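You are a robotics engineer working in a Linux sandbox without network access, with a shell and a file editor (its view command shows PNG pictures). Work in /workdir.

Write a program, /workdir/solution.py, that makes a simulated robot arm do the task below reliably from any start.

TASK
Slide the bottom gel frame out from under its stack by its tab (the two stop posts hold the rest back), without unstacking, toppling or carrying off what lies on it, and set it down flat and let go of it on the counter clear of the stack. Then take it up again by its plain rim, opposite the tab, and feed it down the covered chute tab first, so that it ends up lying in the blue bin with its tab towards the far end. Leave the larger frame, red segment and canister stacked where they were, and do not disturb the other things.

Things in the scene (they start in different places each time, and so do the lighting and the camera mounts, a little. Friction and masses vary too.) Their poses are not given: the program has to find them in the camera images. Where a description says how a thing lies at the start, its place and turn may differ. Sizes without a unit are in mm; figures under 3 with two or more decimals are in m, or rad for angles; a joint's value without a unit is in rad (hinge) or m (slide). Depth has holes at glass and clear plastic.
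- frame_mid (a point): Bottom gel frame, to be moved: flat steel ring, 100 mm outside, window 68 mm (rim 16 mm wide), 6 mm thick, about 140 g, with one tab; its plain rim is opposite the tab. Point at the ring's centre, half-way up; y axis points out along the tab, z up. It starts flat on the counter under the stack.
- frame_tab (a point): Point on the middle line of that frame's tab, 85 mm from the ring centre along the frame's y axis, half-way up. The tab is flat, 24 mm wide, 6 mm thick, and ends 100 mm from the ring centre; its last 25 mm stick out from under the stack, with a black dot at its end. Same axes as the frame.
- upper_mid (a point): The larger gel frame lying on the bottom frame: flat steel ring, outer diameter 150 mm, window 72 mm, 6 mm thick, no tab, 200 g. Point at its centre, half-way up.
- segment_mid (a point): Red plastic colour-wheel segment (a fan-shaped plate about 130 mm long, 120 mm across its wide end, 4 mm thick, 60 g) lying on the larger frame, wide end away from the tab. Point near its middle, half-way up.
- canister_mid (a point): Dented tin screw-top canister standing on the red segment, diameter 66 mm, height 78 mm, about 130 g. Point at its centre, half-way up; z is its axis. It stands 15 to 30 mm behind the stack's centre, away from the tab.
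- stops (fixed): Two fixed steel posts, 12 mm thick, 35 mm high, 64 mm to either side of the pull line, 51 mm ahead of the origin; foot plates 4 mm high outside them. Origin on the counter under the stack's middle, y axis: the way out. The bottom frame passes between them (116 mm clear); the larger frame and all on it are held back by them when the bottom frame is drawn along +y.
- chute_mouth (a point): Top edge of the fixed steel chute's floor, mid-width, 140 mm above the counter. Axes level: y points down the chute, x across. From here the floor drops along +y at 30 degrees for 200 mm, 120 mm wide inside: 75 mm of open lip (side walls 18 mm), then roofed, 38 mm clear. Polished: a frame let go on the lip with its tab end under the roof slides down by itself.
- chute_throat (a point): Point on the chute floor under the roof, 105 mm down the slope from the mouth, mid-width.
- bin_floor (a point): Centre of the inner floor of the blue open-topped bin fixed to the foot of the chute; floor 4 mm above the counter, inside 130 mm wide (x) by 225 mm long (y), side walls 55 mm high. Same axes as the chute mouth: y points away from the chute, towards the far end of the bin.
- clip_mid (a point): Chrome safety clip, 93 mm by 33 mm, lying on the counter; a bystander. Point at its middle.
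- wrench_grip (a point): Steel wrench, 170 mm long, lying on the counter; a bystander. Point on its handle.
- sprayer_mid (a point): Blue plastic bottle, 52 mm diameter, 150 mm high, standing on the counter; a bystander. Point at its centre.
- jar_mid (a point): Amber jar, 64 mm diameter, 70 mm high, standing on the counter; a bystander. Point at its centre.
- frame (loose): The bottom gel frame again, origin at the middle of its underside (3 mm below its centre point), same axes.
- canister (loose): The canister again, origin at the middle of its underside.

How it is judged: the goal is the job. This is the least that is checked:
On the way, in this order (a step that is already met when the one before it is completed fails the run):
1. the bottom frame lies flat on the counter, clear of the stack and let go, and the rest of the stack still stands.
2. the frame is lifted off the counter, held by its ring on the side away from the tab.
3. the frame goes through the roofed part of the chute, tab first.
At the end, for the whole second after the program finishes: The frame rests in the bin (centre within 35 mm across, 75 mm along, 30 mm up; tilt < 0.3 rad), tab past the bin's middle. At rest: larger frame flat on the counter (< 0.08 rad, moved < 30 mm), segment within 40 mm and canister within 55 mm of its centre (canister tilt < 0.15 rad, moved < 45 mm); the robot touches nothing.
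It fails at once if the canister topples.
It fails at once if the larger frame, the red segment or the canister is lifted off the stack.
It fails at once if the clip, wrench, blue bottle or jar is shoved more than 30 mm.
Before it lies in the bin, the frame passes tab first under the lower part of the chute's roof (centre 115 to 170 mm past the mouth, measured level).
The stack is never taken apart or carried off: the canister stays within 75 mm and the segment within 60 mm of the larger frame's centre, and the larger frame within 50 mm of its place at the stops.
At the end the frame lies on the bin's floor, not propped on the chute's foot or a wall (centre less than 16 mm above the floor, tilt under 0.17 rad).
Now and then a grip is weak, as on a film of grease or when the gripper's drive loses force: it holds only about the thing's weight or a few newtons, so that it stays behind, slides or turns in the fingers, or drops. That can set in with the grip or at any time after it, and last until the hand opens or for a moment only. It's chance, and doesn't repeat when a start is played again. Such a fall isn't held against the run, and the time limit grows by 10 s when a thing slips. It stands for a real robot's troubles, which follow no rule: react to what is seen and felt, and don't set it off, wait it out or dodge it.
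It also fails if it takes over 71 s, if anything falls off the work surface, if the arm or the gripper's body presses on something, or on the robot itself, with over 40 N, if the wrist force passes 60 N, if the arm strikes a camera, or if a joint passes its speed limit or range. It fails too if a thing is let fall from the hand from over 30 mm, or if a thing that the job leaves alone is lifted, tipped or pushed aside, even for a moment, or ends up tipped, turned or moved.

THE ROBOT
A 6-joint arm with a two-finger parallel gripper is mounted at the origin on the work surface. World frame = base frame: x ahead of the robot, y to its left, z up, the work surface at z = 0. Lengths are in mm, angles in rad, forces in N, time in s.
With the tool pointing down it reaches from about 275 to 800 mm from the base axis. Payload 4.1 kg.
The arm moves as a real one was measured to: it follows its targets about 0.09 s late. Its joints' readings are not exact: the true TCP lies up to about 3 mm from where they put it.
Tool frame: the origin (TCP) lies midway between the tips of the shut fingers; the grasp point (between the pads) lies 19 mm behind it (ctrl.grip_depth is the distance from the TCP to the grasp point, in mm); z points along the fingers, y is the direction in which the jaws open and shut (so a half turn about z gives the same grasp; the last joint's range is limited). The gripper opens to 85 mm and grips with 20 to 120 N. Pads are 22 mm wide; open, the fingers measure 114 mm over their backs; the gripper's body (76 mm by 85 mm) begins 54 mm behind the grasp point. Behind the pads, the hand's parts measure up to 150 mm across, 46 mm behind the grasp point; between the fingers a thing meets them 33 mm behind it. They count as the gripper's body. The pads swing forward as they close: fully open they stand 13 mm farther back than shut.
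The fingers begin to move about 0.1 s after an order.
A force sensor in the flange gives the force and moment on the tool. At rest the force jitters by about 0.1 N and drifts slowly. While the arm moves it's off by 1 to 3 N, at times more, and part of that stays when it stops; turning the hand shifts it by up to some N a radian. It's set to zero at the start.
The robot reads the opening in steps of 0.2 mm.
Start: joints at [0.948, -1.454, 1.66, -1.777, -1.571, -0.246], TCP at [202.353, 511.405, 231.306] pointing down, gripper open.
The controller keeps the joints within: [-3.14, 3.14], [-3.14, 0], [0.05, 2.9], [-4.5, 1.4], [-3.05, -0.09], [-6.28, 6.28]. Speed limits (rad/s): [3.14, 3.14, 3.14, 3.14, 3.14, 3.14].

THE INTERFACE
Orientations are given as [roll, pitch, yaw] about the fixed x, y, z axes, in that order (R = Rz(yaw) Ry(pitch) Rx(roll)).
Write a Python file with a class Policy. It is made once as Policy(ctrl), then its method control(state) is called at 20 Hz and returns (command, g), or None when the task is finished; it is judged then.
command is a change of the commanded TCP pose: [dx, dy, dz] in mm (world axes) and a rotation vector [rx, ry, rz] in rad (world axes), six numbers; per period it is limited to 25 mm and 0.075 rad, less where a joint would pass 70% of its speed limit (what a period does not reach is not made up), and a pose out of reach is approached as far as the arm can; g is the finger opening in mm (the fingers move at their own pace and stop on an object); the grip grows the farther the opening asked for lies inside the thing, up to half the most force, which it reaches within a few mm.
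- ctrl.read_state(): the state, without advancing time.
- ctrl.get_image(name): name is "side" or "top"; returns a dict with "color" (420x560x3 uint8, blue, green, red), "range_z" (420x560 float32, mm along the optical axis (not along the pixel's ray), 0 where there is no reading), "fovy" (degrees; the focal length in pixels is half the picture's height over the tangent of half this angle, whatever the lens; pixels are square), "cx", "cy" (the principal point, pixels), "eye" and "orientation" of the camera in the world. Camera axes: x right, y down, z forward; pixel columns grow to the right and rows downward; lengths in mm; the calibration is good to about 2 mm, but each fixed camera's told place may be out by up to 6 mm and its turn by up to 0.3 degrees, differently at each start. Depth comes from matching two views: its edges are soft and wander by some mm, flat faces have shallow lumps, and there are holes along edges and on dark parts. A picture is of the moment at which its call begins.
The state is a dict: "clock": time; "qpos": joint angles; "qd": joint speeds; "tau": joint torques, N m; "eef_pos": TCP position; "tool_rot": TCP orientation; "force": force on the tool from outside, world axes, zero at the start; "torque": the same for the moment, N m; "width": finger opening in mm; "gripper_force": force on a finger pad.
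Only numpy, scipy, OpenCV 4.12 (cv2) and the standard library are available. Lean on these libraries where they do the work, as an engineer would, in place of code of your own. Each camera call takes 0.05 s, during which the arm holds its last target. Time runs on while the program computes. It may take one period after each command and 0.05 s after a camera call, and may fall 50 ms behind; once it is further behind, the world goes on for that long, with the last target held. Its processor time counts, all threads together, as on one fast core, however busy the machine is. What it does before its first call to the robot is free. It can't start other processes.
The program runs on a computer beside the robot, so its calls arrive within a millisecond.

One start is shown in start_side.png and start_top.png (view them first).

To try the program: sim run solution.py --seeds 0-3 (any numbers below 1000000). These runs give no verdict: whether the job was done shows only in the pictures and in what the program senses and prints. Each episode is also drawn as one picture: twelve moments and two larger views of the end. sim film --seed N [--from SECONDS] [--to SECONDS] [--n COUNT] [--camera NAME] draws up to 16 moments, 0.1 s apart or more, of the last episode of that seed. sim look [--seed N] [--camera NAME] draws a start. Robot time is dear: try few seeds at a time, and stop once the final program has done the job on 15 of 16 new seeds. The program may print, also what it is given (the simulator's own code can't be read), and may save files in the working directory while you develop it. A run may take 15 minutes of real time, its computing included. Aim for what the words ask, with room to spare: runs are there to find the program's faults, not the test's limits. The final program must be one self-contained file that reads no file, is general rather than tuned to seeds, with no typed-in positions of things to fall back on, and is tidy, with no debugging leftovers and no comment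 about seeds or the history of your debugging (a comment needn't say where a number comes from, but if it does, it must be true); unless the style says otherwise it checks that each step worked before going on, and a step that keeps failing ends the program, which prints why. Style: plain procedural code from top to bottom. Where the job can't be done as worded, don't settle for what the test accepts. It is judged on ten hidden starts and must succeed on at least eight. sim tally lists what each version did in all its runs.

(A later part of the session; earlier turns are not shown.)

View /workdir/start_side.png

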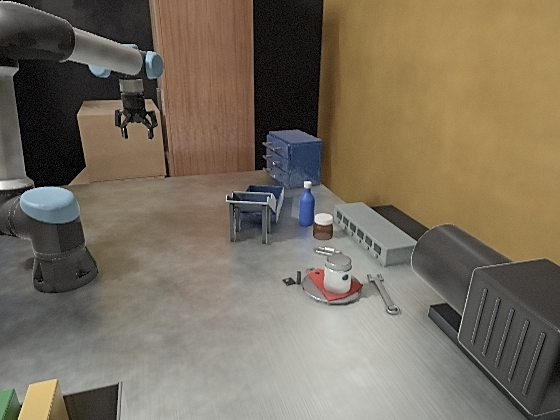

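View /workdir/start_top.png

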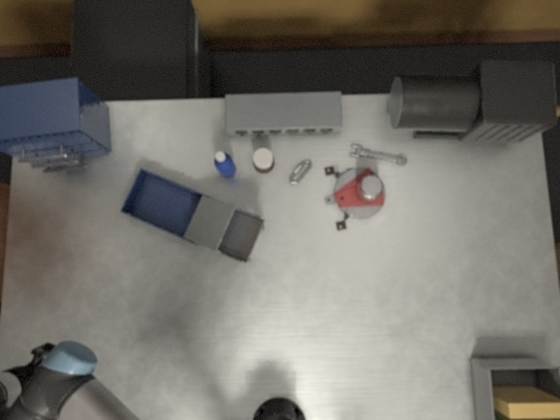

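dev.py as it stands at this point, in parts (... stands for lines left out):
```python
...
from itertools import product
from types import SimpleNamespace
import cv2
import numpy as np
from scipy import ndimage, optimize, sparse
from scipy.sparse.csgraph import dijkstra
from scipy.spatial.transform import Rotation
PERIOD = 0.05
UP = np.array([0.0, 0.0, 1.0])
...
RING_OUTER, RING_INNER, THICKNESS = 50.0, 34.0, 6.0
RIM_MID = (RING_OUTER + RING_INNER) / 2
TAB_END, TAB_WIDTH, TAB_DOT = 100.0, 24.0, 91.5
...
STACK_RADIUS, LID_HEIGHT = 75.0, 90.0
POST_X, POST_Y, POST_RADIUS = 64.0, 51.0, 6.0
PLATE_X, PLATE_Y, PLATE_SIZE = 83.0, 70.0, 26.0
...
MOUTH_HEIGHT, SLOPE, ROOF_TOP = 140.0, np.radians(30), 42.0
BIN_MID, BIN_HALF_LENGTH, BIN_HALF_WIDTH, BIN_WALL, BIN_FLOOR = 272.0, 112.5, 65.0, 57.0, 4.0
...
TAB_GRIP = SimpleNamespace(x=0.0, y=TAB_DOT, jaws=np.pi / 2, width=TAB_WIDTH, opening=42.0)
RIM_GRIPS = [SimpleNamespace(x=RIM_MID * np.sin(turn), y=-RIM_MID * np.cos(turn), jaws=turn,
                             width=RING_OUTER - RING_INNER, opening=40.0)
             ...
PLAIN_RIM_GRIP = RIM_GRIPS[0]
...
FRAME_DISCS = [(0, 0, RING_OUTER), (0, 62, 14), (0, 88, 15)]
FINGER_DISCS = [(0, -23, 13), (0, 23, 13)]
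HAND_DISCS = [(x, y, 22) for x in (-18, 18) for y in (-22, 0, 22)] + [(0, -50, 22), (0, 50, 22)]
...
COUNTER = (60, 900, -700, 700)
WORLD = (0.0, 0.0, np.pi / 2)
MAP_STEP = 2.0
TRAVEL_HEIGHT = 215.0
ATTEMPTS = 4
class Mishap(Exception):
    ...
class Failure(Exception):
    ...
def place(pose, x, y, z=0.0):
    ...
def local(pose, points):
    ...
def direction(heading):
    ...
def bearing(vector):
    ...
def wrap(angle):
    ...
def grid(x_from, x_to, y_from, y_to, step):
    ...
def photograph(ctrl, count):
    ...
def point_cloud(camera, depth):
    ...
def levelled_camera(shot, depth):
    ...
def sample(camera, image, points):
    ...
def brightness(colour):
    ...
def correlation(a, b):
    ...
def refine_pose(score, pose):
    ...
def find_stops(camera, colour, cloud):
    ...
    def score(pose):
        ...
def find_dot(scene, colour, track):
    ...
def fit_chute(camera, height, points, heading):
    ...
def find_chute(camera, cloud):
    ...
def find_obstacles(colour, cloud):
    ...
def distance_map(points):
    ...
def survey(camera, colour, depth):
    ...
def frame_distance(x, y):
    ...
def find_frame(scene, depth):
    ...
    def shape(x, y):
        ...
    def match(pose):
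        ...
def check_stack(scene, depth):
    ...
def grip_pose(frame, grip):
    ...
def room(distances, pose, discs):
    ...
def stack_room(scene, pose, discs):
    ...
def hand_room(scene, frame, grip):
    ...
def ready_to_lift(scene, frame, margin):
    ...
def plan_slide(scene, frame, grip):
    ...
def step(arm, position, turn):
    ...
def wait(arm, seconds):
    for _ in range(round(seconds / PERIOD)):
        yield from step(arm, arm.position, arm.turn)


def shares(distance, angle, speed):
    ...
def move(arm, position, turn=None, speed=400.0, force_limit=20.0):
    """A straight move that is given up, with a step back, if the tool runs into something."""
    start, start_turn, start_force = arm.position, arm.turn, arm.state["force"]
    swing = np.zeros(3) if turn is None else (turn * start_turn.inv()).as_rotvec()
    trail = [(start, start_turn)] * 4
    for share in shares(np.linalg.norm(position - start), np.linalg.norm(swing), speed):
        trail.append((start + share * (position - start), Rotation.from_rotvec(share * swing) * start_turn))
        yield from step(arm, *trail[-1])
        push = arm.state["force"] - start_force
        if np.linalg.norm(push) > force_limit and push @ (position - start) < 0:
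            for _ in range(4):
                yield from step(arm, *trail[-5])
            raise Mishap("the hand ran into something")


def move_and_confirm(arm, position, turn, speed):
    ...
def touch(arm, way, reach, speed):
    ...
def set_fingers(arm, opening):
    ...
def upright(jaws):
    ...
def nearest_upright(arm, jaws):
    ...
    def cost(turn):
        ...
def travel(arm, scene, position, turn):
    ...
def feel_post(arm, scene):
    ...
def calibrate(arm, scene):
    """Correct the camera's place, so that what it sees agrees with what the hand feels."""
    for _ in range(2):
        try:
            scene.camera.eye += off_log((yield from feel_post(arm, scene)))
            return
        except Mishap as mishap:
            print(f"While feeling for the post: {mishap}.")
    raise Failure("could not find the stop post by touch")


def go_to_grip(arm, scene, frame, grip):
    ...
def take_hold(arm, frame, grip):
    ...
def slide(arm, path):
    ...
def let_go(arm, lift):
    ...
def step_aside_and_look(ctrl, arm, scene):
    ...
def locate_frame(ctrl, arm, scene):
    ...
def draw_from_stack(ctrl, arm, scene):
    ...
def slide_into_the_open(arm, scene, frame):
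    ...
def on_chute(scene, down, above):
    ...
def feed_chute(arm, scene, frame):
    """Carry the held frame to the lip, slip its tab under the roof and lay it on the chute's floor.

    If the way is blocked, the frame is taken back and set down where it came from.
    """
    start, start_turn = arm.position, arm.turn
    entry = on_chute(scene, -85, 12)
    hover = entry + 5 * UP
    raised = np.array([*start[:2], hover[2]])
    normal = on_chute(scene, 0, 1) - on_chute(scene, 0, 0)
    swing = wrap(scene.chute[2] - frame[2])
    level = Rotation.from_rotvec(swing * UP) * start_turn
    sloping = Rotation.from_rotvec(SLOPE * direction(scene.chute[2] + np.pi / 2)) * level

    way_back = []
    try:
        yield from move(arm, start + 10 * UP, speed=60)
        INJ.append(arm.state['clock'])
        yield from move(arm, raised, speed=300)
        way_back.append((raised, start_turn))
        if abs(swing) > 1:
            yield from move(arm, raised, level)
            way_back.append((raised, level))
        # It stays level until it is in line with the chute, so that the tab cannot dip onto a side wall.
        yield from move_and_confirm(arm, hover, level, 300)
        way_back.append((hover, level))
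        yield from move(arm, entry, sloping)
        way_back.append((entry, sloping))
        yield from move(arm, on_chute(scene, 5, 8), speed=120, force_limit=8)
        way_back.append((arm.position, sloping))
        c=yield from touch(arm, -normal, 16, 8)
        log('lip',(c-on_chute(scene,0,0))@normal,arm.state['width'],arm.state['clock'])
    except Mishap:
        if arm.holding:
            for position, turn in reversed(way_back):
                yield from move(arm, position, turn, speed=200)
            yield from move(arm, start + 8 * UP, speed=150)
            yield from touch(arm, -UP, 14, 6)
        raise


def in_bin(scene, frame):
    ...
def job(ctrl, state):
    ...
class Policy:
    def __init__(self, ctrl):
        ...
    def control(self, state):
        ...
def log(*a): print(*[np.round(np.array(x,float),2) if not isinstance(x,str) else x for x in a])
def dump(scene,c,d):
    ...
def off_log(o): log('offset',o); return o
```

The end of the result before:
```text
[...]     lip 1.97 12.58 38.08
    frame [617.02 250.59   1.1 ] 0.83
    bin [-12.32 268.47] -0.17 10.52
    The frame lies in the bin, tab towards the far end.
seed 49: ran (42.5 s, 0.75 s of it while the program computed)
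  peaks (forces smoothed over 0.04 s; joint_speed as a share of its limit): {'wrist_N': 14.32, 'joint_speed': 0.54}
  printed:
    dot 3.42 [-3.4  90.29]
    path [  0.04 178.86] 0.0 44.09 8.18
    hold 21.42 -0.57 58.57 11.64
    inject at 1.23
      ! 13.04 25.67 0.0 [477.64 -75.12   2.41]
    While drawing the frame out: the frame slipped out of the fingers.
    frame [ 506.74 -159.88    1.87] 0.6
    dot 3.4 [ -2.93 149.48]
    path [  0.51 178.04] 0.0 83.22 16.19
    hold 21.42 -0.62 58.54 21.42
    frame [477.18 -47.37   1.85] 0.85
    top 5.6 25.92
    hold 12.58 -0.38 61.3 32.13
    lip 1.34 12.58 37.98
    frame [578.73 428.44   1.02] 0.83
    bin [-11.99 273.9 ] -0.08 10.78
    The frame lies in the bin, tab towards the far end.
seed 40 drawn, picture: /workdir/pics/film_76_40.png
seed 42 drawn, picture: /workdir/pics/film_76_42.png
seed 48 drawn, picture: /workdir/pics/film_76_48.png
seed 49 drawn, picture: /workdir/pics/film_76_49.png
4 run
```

```bash
cd /workdir; python3 - <<'E'
import re
s=open('dev.py').read()
s=s[:s.index("TR=[]\n")]
L=[l for l in s.split('\n') if not re.search(r"\blog\('|^\s*dump\(|INJ\.append",l)]
s='\n'.join(L).replace("c=yield from","yield from").replace("off_log((yield from feel_post(arm, scene)))","yield from feel_post(arm, scene)")
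open('solution.py','w').write(s)
E
cat solution.py; python3 -m pyflakes solution.py; awk 'length>120' solution.py
```

```text
"""Draw the bottom gel frame from under its stack and feed it down the chute into the bin.

Lengths are in mm, angles in rad, forces in N. A planar pose is (x, y, heading), the heading being
the direction of the thing's own y axis. The job is the generator `job` at the end of the file;
every `yield` hands one command to the robot and gets the next state back.
"""
from itertools import product
from types import SimpleNamespace

import cv2
import numpy as np
from scipy import ndimage, optimize, sparse
from scipy.sparse.csgraph import dijkstra
from scipy.spatial.transform import Rotation

PERIOD = 0.05
UP = np.array([0.0, 0.0, 1.0])

# The frame, in its own axes.
RING_OUTER, RING_INNER, THICKNESS = 50.0, 34.0, 6.0
RIM_MID = (RING_OUTER + RING_INNER) / 2
TAB_END, TAB_WIDTH, TAB_DOT = 100.0, 24.0, 91.5

# The stack and the stops, in the stops' axes.
STACK_RADIUS, LID_HEIGHT = 75.0, 90.0
POST_X, POST_Y, POST_RADIUS = 64.0, 51.0, 6.0
PLATE_X, PLATE_Y, PLATE_SIZE = 83.0, 70.0, 26.0

# The chute and the bin, in the axes of the chute's mouth.
MOUTH_HEIGHT, SLOPE, ROOF_TOP = 140.0, np.radians(30), 42.0
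BIN_MID, BIN_HALF_LENGTH, BIN_HALF_WIDTH, BIN_WALL, BIN_FLOOR = 272.0, 112.5, 65.0, 57.0, 4.0

# Ways to hold the frame: the place and the jaws' heading in the frame's axes, the width of what lies
# between the pads, and the opening with which the fingers come down around it.
TAB_GRIP = SimpleNamespace(x=0.0, y=TAB_DOT, jaws=np.pi / 2, width=TAB_WIDTH, opening=42.0)
RIM_GRIPS = [SimpleNamespace(x=RIM_MID * np.sin(turn), y=-RIM_MID * np.cos(turn), jaws=turn,
                             width=RING_OUTER - RING_INNER, opening=40.0)
             for turn in np.radians([0, 45, -45, 90, -90, 120, -120])]
PLAIN_RIM_GRIP = RIM_GRIPS[0]

# Outlines seen from above, as discs (x, y, radius); the hand's y is along its jaws.
FRAME_DISCS = [(0, 0, RING_OUTER), (0, 62, 14), (0, 88, 15)]
FINGER_DISCS = [(0, -23, 13), (0, 23, 13)]
HAND_DISCS = [(x, y, 22) for x in (-18, 18) for y in (-22, 0, 22)] + [(0, -50, 22), (0, 50, 22)]

# The part of the counter that is searched and mapped: x from, x to, y from, y to.
COUNTER = (60, 900, -700, 700)
WORLD = (0.0, 0.0, np.pi / 2)
MAP_STEP = 2.0

TRAVEL_HEIGHT = 215.0
ATTEMPTS = 4


class Mishap(Exception):
    """Something went wrong that a fresh look and another try can put right."""


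class Failure(Exception):
    """A step that cannot be completed; the message says why."""


# ---------------------------------------------------------------- geometry

def place(pose, x, y, z=0.0):
    """World points for coordinates given in the axes of a planar pose."""
    c, s = np.cos(pose[2]), np.sin(pose[2])
    return np.stack(np.broadcast_arrays(pose[0] + x * s + y * c, pose[1] - x * c + y * s, z), axis=-1)


def local(pose, points):
    """The x and y of world points in the axes of a planar pose."""
    c, s = np.cos(pose[2]), np.sin(pose[2])
    dx, dy = points[..., 0] - pose[0], points[..., 1] - pose[1]
    return dx * s - dy * c, dx * c + dy * s


def direction(heading):
    return np.array([np.cos(heading), np.sin(heading), 0.0])


def bearing(vector):
    return np.arctan2(vector[1], vector[0])


def wrap(angle):
    return (angle + np.pi) % (2 * np.pi) - np.pi


def grid(x_from, x_to, y_from, y_to, step):
    return np.meshgrid(np.arange(x_from, x_to + step / 2, step), np.arange(y_from, y_to + step / 2, step),
                       indexing="ij")


# ---------------------------------------------------------------- camera

def photograph(ctrl, count):
    """Colour and depth from the top camera, averaged over several shots; depth holes are NaN."""
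    shots = [ctrl.get_image("top") for _ in range(count)]
    colour = np.mean([shot["color"] for shot in shots], axis=0, dtype=np.float32)
    depths = np.array([shot["range_z"] for shot in shots])
    readings = (depths > 0).sum(axis=0)
    depth = np.where(2 * readings >= count, depths.sum(axis=0) / np.maximum(readings, 1), np.nan)
    return colour, depth, shots[0]


def point_cloud(camera, depth):
    rows, cols = np.indices(depth.shape)
    rays = np.dstack([(cols - camera.cx) / camera.focal, (rows - camera.cy) / camera.focal, np.ones(depth.shape)])
    return (rays * depth[..., None]) @ camera.axes.T + camera.eye


def levelled_camera(shot, depth):
    """The camera model, with its tilt and height corrected so that the counter lies at z = 0."""
    camera = SimpleNamespace(focal=depth.shape[0] / 2 / np.tan(np.radians(shot["fovy"]) / 2),
                             cx=shot["cx"], cy=shot["cy"], eye=np.array(shot["eye"], float),
                             axes=Rotation.from_euler("xyz", shot["orientation"]).as_matrix())
    points = point_cloud(camera, depth)[::3, ::3].reshape(-1, 3)
    points = points[np.abs(points[:, 2]) < 20]
    design = np.column_stack([points[:, :2] - camera.eye[:2], np.ones(len(points))])
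    keep = np.ones(len(points), bool)
    for _ in range(5):
        plane = np.linalg.lstsq(design[keep], points[keep, 2], rcond=None)[0]
        error = points[:, 2] - design @ plane
        keep = np.abs(error) < 2.5 * error[keep].std()
    camera.axes = Rotation.from_rotvec([-plane[1], plane[0], 0]).as_matrix() @ camera.axes
    camera.eye[2] -= plane[2]
    return camera


def sample(camera, image, points):
    """The values of a one-channel image where it shows the given 2-D array of world points."""
    seen = (points - camera.eye) @ camera.axes
    cols = (camera.cx + camera.focal * seen[..., 0] / seen[..., 2]).astype(np.float32)
    rows = (camera.cy + camera.focal * seen[..., 1] / seen[..., 2]).astype(np.float32)
    return cv2.remap(image.astype(np.float32), cols, rows, cv2.INTER_CUBIC, borderMode=cv2.BORDER_REPLICATE)


def brightness(colour):
    return np.log(colour.mean(axis=2) + 8)


def correlation(a, b):
    a, b = a - a.mean(), b - b.mean()
    return float((a * b).sum() / np.sqrt((a * a).sum() * (b * b).sum() + 1e-12))


def refine_pose(score, pose):
    """The planar pose near the given one with the highest score."""
    simplex = pose + np.vstack([np.zeros(3), np.diag([2.0, 2.0, 0.03])])
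    best = optimize.minimize(lambda p: -score(p), pose, method="Nelder-Mead",
                             options={"initial_simplex": simplex, "xatol": 0.05, "fatol": 1e-4})
    return best.x, -best.fun


# ---------------------------------------------------------------- finding things

def find_stops(camera, colour, cloud):
    """Pose of the stops, from their two dark foot plates with a bright bolt in the middle."""
    light, height = brightness(colour), np.nan_to_num(cloud[..., 2])
    x, y = grid(-19, 19, -19, 19, 1.0)
    plate = (np.maximum(np.abs(x), np.abs(y)) < PLATE_SIZE / 2) - 0.7 * (np.hypot(x - 2, y - 2) < 5)
    plate = -ndimage.gaussian_filter(plate, 2.0)

    def score(pose):
        return sum(correlation(sample(camera, light, place(pose, side * (x + PLATE_X), y + PLATE_Y, 4.0)), plate)
                   for side in (-1, 1))

    # Coarse search: pairs of plate-like spots, the right distance apart, with the canister behind them.
    area = place(WORLD, *grid(*COUNTER, 2.0), 4.0)
    radius = np.hypot(*grid(-18, 18, -18, 18, 2.0))
    round_plate = -ndimage.gaussian_filter((radius < PLATE_SIZE * 0.56) - 0.7 * (radius < 5), 1.0)
    response = cv2.matchTemplate(sample(camera, light, area), round_plate.astype(np.float32), cv2.TM_CCOEFF_NORMED)
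    spots = area[9:-9, 9:-9][(response == ndimage.maximum_filter(response, 9)) & (response > 0.4)]
    spots = spots[np.abs(sample(camera, height, spots[None])[0]) < 12]
    poses = []
    for left, right in np.argwhere(np.abs(np.linalg.norm(spots - spots[:, None], axis=-1) - 2 * PLATE_X) < 8):
        heading = bearing(spots[right] - spots[left]) + np.pi / 2
        pose = np.array([*((spots[left] + spots[right]) / 2 - PLATE_Y * direction(heading))[:2], heading])
        lid = sample(camera, height, place(pose, *grid(-10, 10, -32, -12, 5.0), LID_HEIGHT))
        if abs(np.median(lid) - LID_HEIGHT) < 10:
            poses.append(pose)
    if not poses:
        raise Failure("cannot see the foot plates of the stops")
    return refine_pose(score, max(poses, key=score))[0]


def find_dot(scene, colour, track):
    """The tab's black dot, outside the stack and close to one of the points of `track`, or None."""
    low, high = track.min(axis=0) - 30, track.max(axis=0) + 30
    area = place(WORLD, *grid(low[0], high[0], low[1], high[1], 0.5), THICKNESS)
    light = sample(scene.camera, brightness(colour), area)
    # A dark dot curves upward in every direction, which an edge or a shadow line does not.
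    xx, yy, xy = (ndimage.gaussian_filter(light, 4.5, order=order) for order in ((2, 0), (0, 2), (1, 1)))
    curvature = (xx + yy) / 2 - np.hypot((xx - yy) / 2, xy)
    spots = (curvature > 0.001) & (np.hypot(*local(scene.stops, area)) > STACK_RADIUS + 6)
    spots[spots] = np.linalg.norm(area[spots][:, None, :2] - track[:, :2], axis=-1).min(axis=1) < 15
    return area[spots][np.argmax(curvature[spots])] if spots.any() else None


def fit_chute(camera, height, points, heading):
    """Fit the chute to the points of one tall thing; returns the mouth's pose and the share of points that fit."""
    pose = np.array([*(points.mean(axis=0) - 88 * direction(heading))[:2], heading])
    for _ in range(4):
        # Along the chute: the heights of the lip and of the roof. Across it: the middle of those faces.
        x, y = local(pose, points)
        error = points[:, 2] - MOUTH_HEIGHT + y * np.tan(SLOPE) - np.where(y > 85, ROOF_TOP / np.cos(SLOPE), 0)
        faces = (((y > 10) & (y < 65)) | ((y > 100) & (y < 170))) & (np.abs(error) < 15)
        if faces.sum() < 500:
            return pose, 0.0
        along = np.median(error[faces]) / np.tan(SLOPE)
        faces &= error > -8
        near_end = place(pose, np.mean(np.percentile(x[faces], [4, 96])), y[faces].mean())

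        # The heading: towards the middle between the ridges that the bin's side walls make in the depth.
        across, stations = grid(-24, 24, BIN_MID - 40, BIN_MID + 80, 1.0)
        walls = []
        for side in (-1, 1):
            ridge = sample(camera, height, place(pose, side * BIN_HALF_WIDTH + across, stations, 0.7 * BIN_WALL))
            weight = np.maximum(np.median(np.minimum(ridge, BIN_WALL), axis=1) - 10, 1e-3) ** 2
            walls.append(np.average(across[:, 0], weights=weight))
        heading = bearing(place(pose, np.mean(walls), stations.mean()) - near_end)
        pose = np.array([*(near_end - (y[faces].mean() - along) * direction(heading))[:2], heading])
    return pose, np.mean(np.abs(error) < 5)


def find_chute(camera, cloud):
    """Pose of the chute's mouth: the tall thing whose top slopes as the chute's lip and roof do."""
    height = np.nan_to_num(cloud[..., 2])
    labels, count = ndimage.label(ndimage.binary_opening((height > 80) & (height < 170), iterations=2))
    smooth = cv2.GaussianBlur(np.nan_to_num(cloud), (0, 0), 1.5)
    normals = np.cross(np.gradient(smooth, axis=0), np.gradient(smooth, axis=1))
    sloping = np.abs(np.arctan2(np.linalg.norm(normals[..., :2], axis=-1), normals[..., 2]) - SLOPE) < 0.12
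    fits = []
    for label in range(1, count + 1):
        blob = labels == label
        if (blob & sloping).sum() > 300:
            fits.append(fit_chute(camera, height, cloud[blob], bearing(np.median(normals[blob & sloping], axis=0))))
    pose, share = max(fits, key=lambda fit: fit[1], default=(None, 0.0))
    if share < 0.5:
        raise Failure("cannot see the chute")
    return pose


def find_obstacles(colour, cloud):
    """Points on everything that stands or lies on the counter."""
    light = brightness(colour)
    contrast = cv2.GaussianBlur(np.abs(light - cv2.GaussianBlur(light, (0, 0), 2)), (0, 0), 1.5)
    smooth = cv2.GaussianBlur(np.nan_to_num(cloud[..., 2]), (0, 0), 1)
    # Flat things hardly stand out from the lumps in the depth, so they must show in colour as well.
    return cloud[((smooth > 8) | ((smooth > 2.5) & (contrast > 0.025))) & np.isfinite(cloud[..., 2])]


def distance_map(points):
    """For each cell of the counter, the level distance to the nearest of the points."""
    free = np.ones(grid(*COUNTER, MAP_STEP)[0].shape, np.uint8)
    cells = np.round((points[:, :2] - COUNTER[::2]) / MAP_STEP).astype(int)
    free[tuple(cells[((cells >= 0) & (cells < free.shape)).all(axis=1)].T)] = 0
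    return MAP_STEP * cv2.distanceTransform(free, cv2.DIST_L2, cv2.DIST_MASK_PRECISE)


def survey(camera, colour, depth):
    """Everything that the first picture tells about the scene."""
    cloud = point_cloud(camera, depth)
    stops = find_stops(camera, colour, cloud)
    obstacles = find_obstacles(colour, cloud)

    # The stack and its stops are known better by their sizes than by their blurred depth.
    x, y = local(stops, obstacles)
    others = obstacles[(np.hypot(x, y) > STACK_RADIUS + 22) & (np.hypot(x, y - TAB_DOT) > 35)]
    turn = np.linspace(0, 2 * np.pi, 40)
    stop_parts = [place(stops, side * x0 + radius * np.cos(turn), y0 + radius * np.sin(turn))
                  for x0, y0, radius in ((POST_X, POST_Y, POST_RADIUS), (PLATE_X, PLATE_Y, 0.7 * PLATE_SIZE))
                  for side in (-1, 1)]
    return SimpleNamespace(camera=camera, colour=colour, height=cloud[..., 2], stops=stops,
                           chute=find_chute(camera, cloud), obstacles=obstacles[::4],
                           to_anything=distance_map(np.vstack([others, *stop_parts])),
                           to_tall=distance_map(obstacles[obstacles[:, 2] > 40]))


def frame_distance(x, y):
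    """Signed distance from the frame's outline, window included, for points in the frame's axes."""
    ring = np.abs(np.hypot(x, y) - RIM_MID) - (RING_OUTER - RING_INNER) / 2
    tab = np.maximum(np.abs(x) - TAB_WIDTH / 2, np.maximum(RIM_MID - y, y - TAB_END))
    return np.minimum(ring, tab)


def find_frame(scene, depth):
    """Pose of the frame on the counter or in the bin and the height of its highest part, or None.

    It is found by what has changed since the first picture, which also cancels the fixed lumps in the depth.
    """
    camera = scene.camera
    height = point_cloud(camera, depth)[..., 2]
    open_view = ndimage.binary_erosion((height < 60) & (scene.height < 12))
    rise = np.where(open_view, np.clip(height - scene.height, -4, THICKNESS + 4), 0)

    def shape(x, y):
        return 0.5 - 0.5 * np.tanh(frame_distance(x, y) / 3)

    area = place(WORLD, *grid(*COUNTER, 4.0), THICKNESS)
    rise_map = sample(camera, rise, area)
    patch = place(WORLD, *grid(-112, 112, -112, 112, 4.0))
    candidates = []
    for heading in np.radians(np.arange(0, 360, 12)):
        x, y = local((0.0, 0.0, heading), patch)
        band = frame_distance(x, y) < 12
        response = cv2.filter2D(rise_map, -1, band * (shape(x, y) - shape(x, y)[band].mean()))
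        best = np.unravel_index(np.argmax(response), response.shape)
        candidates.append((response[best], *area[best][:2], heading))
< truncated lines 311-457 >
...d ran into something")


def move_and_confirm(arm, position, turn, speed):
    """A long move in the open; whatever the controller has cut from it is made up afterwards."""
    for _ in range(3):
        yield from move(arm, position, turn, speed)
        yield from wait(arm, 0.15)
        reached, reached_turn = arm.state["eef_pos"], Rotation.from_euler("xyz", arm.state["tool_rot"])
        if np.linalg.norm(reached - position) < 2 and (turn * reached_turn.inv()).magnitude() < 0.02:
            return
        yield from wait(arm, 0.2)
        arm.position, arm.turn = np.array(arm.state["eef_pos"]), Rotation.from_euler("xyz", arm.state["tool_rot"])
    raise Failure("the arm does not reach the pose asked of it")


def touch(arm, way, reach, speed):
    """Creep along a unit vector until something is felt; returns the TCP position at the contact."""
    yield from wait(arm, 0.15)
    pushes = [-arm.state["force"] @ way] * 8
    for _ in range(round(reach / speed / PERIOD)):
        yield from step(arm, arm.position + way * speed * PERIOD, arm.turn)
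        pushes.append(-arm.state["force"] @ way)
        if pushes[-1] - np.median(pushes[-9:]) > 3.5:
            contact = arm.state["eef_pos"] - 0.2 * way
            yield from step(arm, arm.position + way * ((contact - arm.position) @ way - 0.7), arm.turn)
            yield from wait(arm, 0.15)
            return contact
    raise Mishap("felt nothing where a surface should be")


def set_fingers(arm, opening):
    """Order an opening and wait until the fingers have stopped."""
    arm.opening = opening
    yield from wait(arm, 0.2)
    for _ in range(30):
        before = arm.state["width"]
        yield from wait(arm, PERIOD)
        if abs(arm.state["width"] - before) < 0.3:
            return


def upright(jaws):
    """Orientation of the tool pointing down, with the jaws along a heading."""
    return Rotation.from_matrix(np.column_stack([np.cross(direction(jaws), -UP), direction(jaws), -UP]))


def nearest_upright(arm, jaws):
    """Of the two upright orientations for a grasp, the nearer, unless it winds the last joint too far."""
    def cost(turn):
        swing = (turn * arm.turn.inv()).as_rotvec()[2]
        return abs(swing) + 3 * max(abs(arm.state["qpos"][5] - swing) - 2.5, 0)

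    return min(upright(jaws), upright(jaws + np.pi), key=cost)


def travel(arm, scene, position, turn):
    """Go to a pose, high enough to pass over whatever stands near the way."""
    way = (position - arm.position)[:2]
    offsets = scene.obstacles[:, :2] - arm.position[:2]
    along = np.clip(offsets @ way / (way @ way + 1e-9), 0, 1)
    beside = np.linalg.norm(offsets - along[:, None] * way, axis=1) < 90
    height = min(scene.obstacles[beside, 2].max(initial=0) + 25, TRAVEL_HEIGHT)
    if arm.position[2] < height:
        yield from move(arm, np.array([*arm.position[:2], height]))
    yield from move_and_confirm(arm, np.array([*position[:2], max(height, position[2])]), turn, 460)
    if position[2] < height:
        yield from move(arm, position)


# ---------------------------------------------------------------- the steps of the job

def feel_post(arm, scene):
    """Touch a stop post from two sides; returns how far it really is from where the camera puts it."""
    stops = scene.stops
    side = min((-1, 1), key=lambda s: np.linalg.norm(place(stops, s * POST_X, POST_Y)))
    outward, ahead = side * direction(stops[2] - np.pi / 2), direction(stops[2])
    post = place(stops, side * POST_X, POST_Y, 27.0)
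    arm.opening = 40.0
    yield from travel(arm, scene, post + 17 * UP, nearest_upright(arm, stops[2] + np.pi / 2))
    yield from move(arm, post, speed=50, force_limit=8)
    contact = yield from touch(arm, outward, 28, 12)
    across = (contact - post) @ outward - (arm.state["width"] / 2 - POST_RADIUS)

    # The side of the shut fingers, half a pad's width from the TCP, gives the other direction.
    post = post + across * outward
    yield from move(arm, post + 4 * outward + 29 * ahead)
    arm.opening = 0.0
    yield from move(arm, post + 29 * ahead)
    yield from set_fingers(arm, 0.0)
    contact = yield from touch(arm, -ahead, 26, 12)
    along = (contact - post) @ ahead - (POST_RADIUS + 11)
    yield from move(arm, post + (along + 30) * ahead + 15 * UP)
    if np.hypot(across, along) > 13:
        raise Mishap("what was felt is too far from where the post is seen")
    return across * outward + along * ahead


def calibrate(arm, scene):
    """Correct the camera's place, so that what it sees agrees with what the hand feels."""
    for _ in range(2):
        try:
            scene.camera.eye += yield from feel_post(arm, scene)
            return
        except Mishap as mishap:
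            print(f"While feeling for the post: {mishap}.")
    raise Failure("could not find the stop post by touch")


def go_to_grip(arm, scene, frame, grip):
    """Bring the open fingers above the grip."""
    hand = grip_pose(frame, grip)
    arm.opening = grip.opening
    yield from travel(arm, scene, np.array([*hand[:2], 30.0]), nearest_upright(arm, hand[2]))


def take_hold(arm, frame, grip):
    """From just above the grip: feel for the counter, back off a little and close the fingers."""
    above = np.array([*grip_pose(frame, grip)[:2], arm.counter + 9])
    yield from move(arm, above, speed=100, force_limit=10)
    contact = yield from touch(arm, -UP, 15, 5)
    if contact[2] > arm.counter + 4.5:
        raise Mishap("a finger came down on top of something")
    arm.counter = contact[2]
    # The tips reach about 2 mm further when shut than at this opening.
    yield from move(arm, np.array([*above[:2], arm.counter + 2.9]))
    arm.free_force = arm.state["force"]
    yield from set_fingers(arm, grip.width - 9)
    yield from wait(arm, 0.1)
    # The fingers flex under load and read about 3 mm less than the thing's width.
    if abs(arm.state["width"] - (grip.width - 2)) > 4.5:
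        raise Mishap(f"the fingers closed to {arm.state['width']:.1f} mm, which is not the frame")
    if arm.state["gripper_force"] < 20:
        raise Mishap("the grip is weak")
    arm.holding, arm.held_width = grip, arm.state["width"]


def slide(arm, path):
    """Slide the held frame along a path over the counter, easing the hand up if it bears down on it."""
    grip, start_turn, height = arm.holding, arm.turn, arm.position[2]
    stations = np.append(0, np.cumsum(np.linalg.norm(np.diff(path, axis=0) * [1, 1, TAB_END], axis=1)))
    for share in shares(stations[-1], 0, 85):
        push = arm.state["force"] - arm.free_force
        if np.linalg.norm(push[:2]) > 20:
            raise Mishap("the frame is caught on something")
        if push[2] > 7:
            height += 0.1
        frame = np.array([np.interp(share * stations[-1], stations, values) for values in path.T])
        yield from step(arm, np.array([*grip_pose(frame, grip)[:2], height]),
                        Rotation.from_rotvec((frame[2] - path[0, 2]) * UP) * start_turn)


def let_go(arm, lift):
    """Open the fingers where the frame lies and draw them back out of it."""
    arm.holding = None
    yield from wait(arm, 0.1)
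    yield from set_fingers(arm, max(40.0, arm.opening))
    yield from move(arm, arm.position - lift * arm.turn.apply(UP), speed=250)


def step_aside_and_look(ctrl, arm, scene):
    """Take a picture with the arm out of the camera's way, and check that the stack still stands."""
    aside = 350 * direction(bearing(scene.stops) - 0.4) + max(arm.position[2], 120) * UP
    yield from travel(arm, scene, aside, upright(bearing(arm.turn.apply([0, 1, 0]))))
    colour, depth, _ = photograph(ctrl, 6)
    check_stack(scene, depth)
    return colour, depth


def locate_frame(ctrl, arm, scene):
    """Pose and top height of the frame; looks again if need be, as a dropped frame may still be moving."""
    for _ in range(3):
        _, depth = yield from step_aside_and_look(ctrl, arm, scene)
        found = find_frame(scene, depth)
        if found is not None:
            return found
    raise Failure("cannot see the frame on the counter or in the bin")


def draw_from_stack(ctrl, arm, scene):
    """Pull the frame out by its tab and leave it on the counter; returns its pose and top height as seen there."""
    # If glare hides the dot, the tab is sought on the pull line; the grip shows whether it is there.
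    dot = find_dot(scene, scene.colour, place(scene.stops, 0, TAB_DOT)[None])
    if dot is None:
        dot = place(scene.stops, 0, TAB_DOT)
    heading = bearing(dot[:2] - scene.stops[:2])
    arm.opening = TAB_GRIP.opening
    yield from move(arm, np.array([*dot[:2], arm.position[2]]), nearest_upright(arm, heading + TAB_GRIP.jaws))

    for attempt in range(ATTEMPTS):
        frame = np.array([*(dot - TAB_DOT * direction(heading))[:2], heading])
        path = plan_slide(scene, frame, TAB_GRIP)
        if path is None:
            raise Failure("there is no room to draw the frame out")
        try:
            if attempt > 0:
                yield from go_to_grip(arm, scene, frame, TAB_GRIP)
            yield from take_hold(arm, frame, TAB_GRIP)
            yield from slide(arm, path)
        except Mishap as mishap:
            print(f"While drawing the frame out: {mishap}.")
        yield from let_go(arm, 25)

        colour, depth = yield from step_aside_and_look(ctrl, arm, scene)
        found = find_frame(scene, depth)
        if found is not None and stack_room(scene, found[0], FRAME_DISCS) > 5:
            return found

        # The frame has stayed behind, partly under the stack, with its tab somewhere along the way.
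        track = place(path.T, 0, TAB_DOT)
        dot = find_dot(scene, colour, track)
        if dot is None:
            raise Failure("the frame is not out of the stack and its tab cannot be seen")
        heading = path[np.argmin(np.linalg.norm((track - dot)[:, :2], axis=1)), 2]
    raise Failure("could not draw the frame out from under the stack")


def slide_into_the_open(arm, scene, frame):
    """Take the frame wherever the hand has room, and slide it to where it can be lifted."""
    for grip in [TAB_GRIP] + RIM_GRIPS:
        path = plan_slide(scene, frame, grip) if hand_room(scene, frame, grip) > 3 else None
        if path is not None:
            yield from go_to_grip(arm, scene, frame, grip)
            yield from take_hold(arm, frame, grip)
            yield from slide(arm, path)
            return
    raise Failure("the frame lies where the hand cannot get it out")


def on_chute(scene, down, above):
    """The point on the chute's middle plane `down` mm down the slope and `above` mm off its floor."""
    return place(scene.chute, 0, down * np.cos(SLOPE) + above * np.sin(SLOPE),
                 MOUTH_HEIGHT - down * np.sin(SLOPE) + above * np.cos(SLOPE))


def feed_chute(arm, scene, frame):
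    """Carry the held frame to the lip, slip its tab under the roof and lay it on the chute's floor.

    If the way is blocked, the frame is taken back and set down where it came from.
    """
    start, start_turn = arm.position, arm.turn
    entry = on_chute(scene, -85, 12)
    hover = entry + 5 * UP
    raised = np.array([*start[:2], hover[2]])
    normal = on_chute(scene, 0, 1) - on_chute(scene, 0, 0)
    swing = wrap(scene.chute[2] - frame[2])
    level = Rotation.from_rotvec(swing * UP) * start_turn
    sloping = Rotation.from_rotvec(SLOPE * direction(scene.chute[2] + np.pi / 2)) * level

    way_back = []
    try:
        yield from move(arm, start + 10 * UP, speed=60)
        yield from move(arm, raised, speed=300)
        way_back.append((raised, start_turn))
        if abs(swing) > 1:
            yield from move(arm, raised, level)
            way_back.append((raised, level))
        # It stays level until it is in line with the chute, so that the tab cannot dip onto a side wall.
        yield from move_and_confirm(arm, hover, level, 300)
        way_back.append((hover, level))
        yield from move(arm, entry, sloping)
        way_back.append((entry, sloping))
        yield from move(arm, on_chute(scene, 5, 8), speed=120, force_limit=8)
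        way_back.append((arm.position, sloping))
        yield from touch(arm, -normal, 16, 8)
    except Mishap:
        if arm.holding:
            for position, turn in reversed(way_back):
                yield from move(arm, position, turn, speed=200)
            yield from move(arm, start + 8 * UP, speed=150)
            yield from touch(arm, -UP, 14, 6)
        raise


def in_bin(scene, frame):
    x, y = local(scene.chute, frame)
    return abs(x) < BIN_HALF_WIDTH and abs(y - BIN_MID) < BIN_HALF_LENGTH


def job(ctrl, state):
    arm = SimpleNamespace(state=state, position=np.array(state["eef_pos"], float), opening=state["width"],
                          turn=Rotation.from_euler("xyz", state["tool_rot"]),
                          holding=None, held_width=None, free_force=None, counter=-1.0)

    # Survey the scene, then correct the camera's place by touching a post whose place it has told.
    colour, depth, shot = photograph(ctrl, 8)
    camera = levelled_camera(shot, depth)
    yield from calibrate(arm, survey(camera, colour, depth))
    scene = survey(camera, colour, depth)

    # Draw the frame out and leave it on the counter, clear of the stack.
    frame, top = yield from draw_from_stack(ctrl, arm, scene)

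    # Take it by the plain rim and feed it down the chute, until it is seen in the bin.
    for _ in range(ATTEMPTS):
        try:
            if top < THICKNESS + 6 and ready_to_lift(scene, frame, 5):
                yield from go_to_grip(arm, scene, frame, PLAIN_RIM_GRIP)
                yield from take_hold(arm, frame, PLAIN_RIM_GRIP)
                yield from feed_chute(arm, scene, frame)
            else:
                yield from slide_into_the_open(arm, scene, frame)
        except Mishap as mishap:
            print(f"While taking the frame to the chute: {mishap}.")
        yield from let_go(arm, 50)
        frame, top = yield from locate_frame(ctrl, arm, scene)
        if in_bin(scene, frame):
            break
    else:
        raise Failure("could not get the frame down the chute")

    if top > BIN_FLOOR + THICKNESS + 8:
        raise Failure("the frame is in the bin but does not lie flat on its floor")
    if local(scene.chute, place(frame, 0, TAB_DOT))[1] < max(BIN_MID, local(scene.chute, frame)[1]):
        raise Failure("the frame is in the bin but its tab is not towards the far end")
    print("The frame lies in the bin, tab towards the far end.")


class Policy:
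    def __init__(self, ctrl):
        self.ctrl = ctrl
        self.steps = None

    def control(self, state):
        try:
            if self.steps is None:
                self.steps = job(self.ctrl, state)
                return next(self.steps)
            return self.steps.send(state)
        except (Failure, Mishap) as reason:
            print(f"Giving up: {reason}.")
        except StopIteration:
            pass
        return None
```

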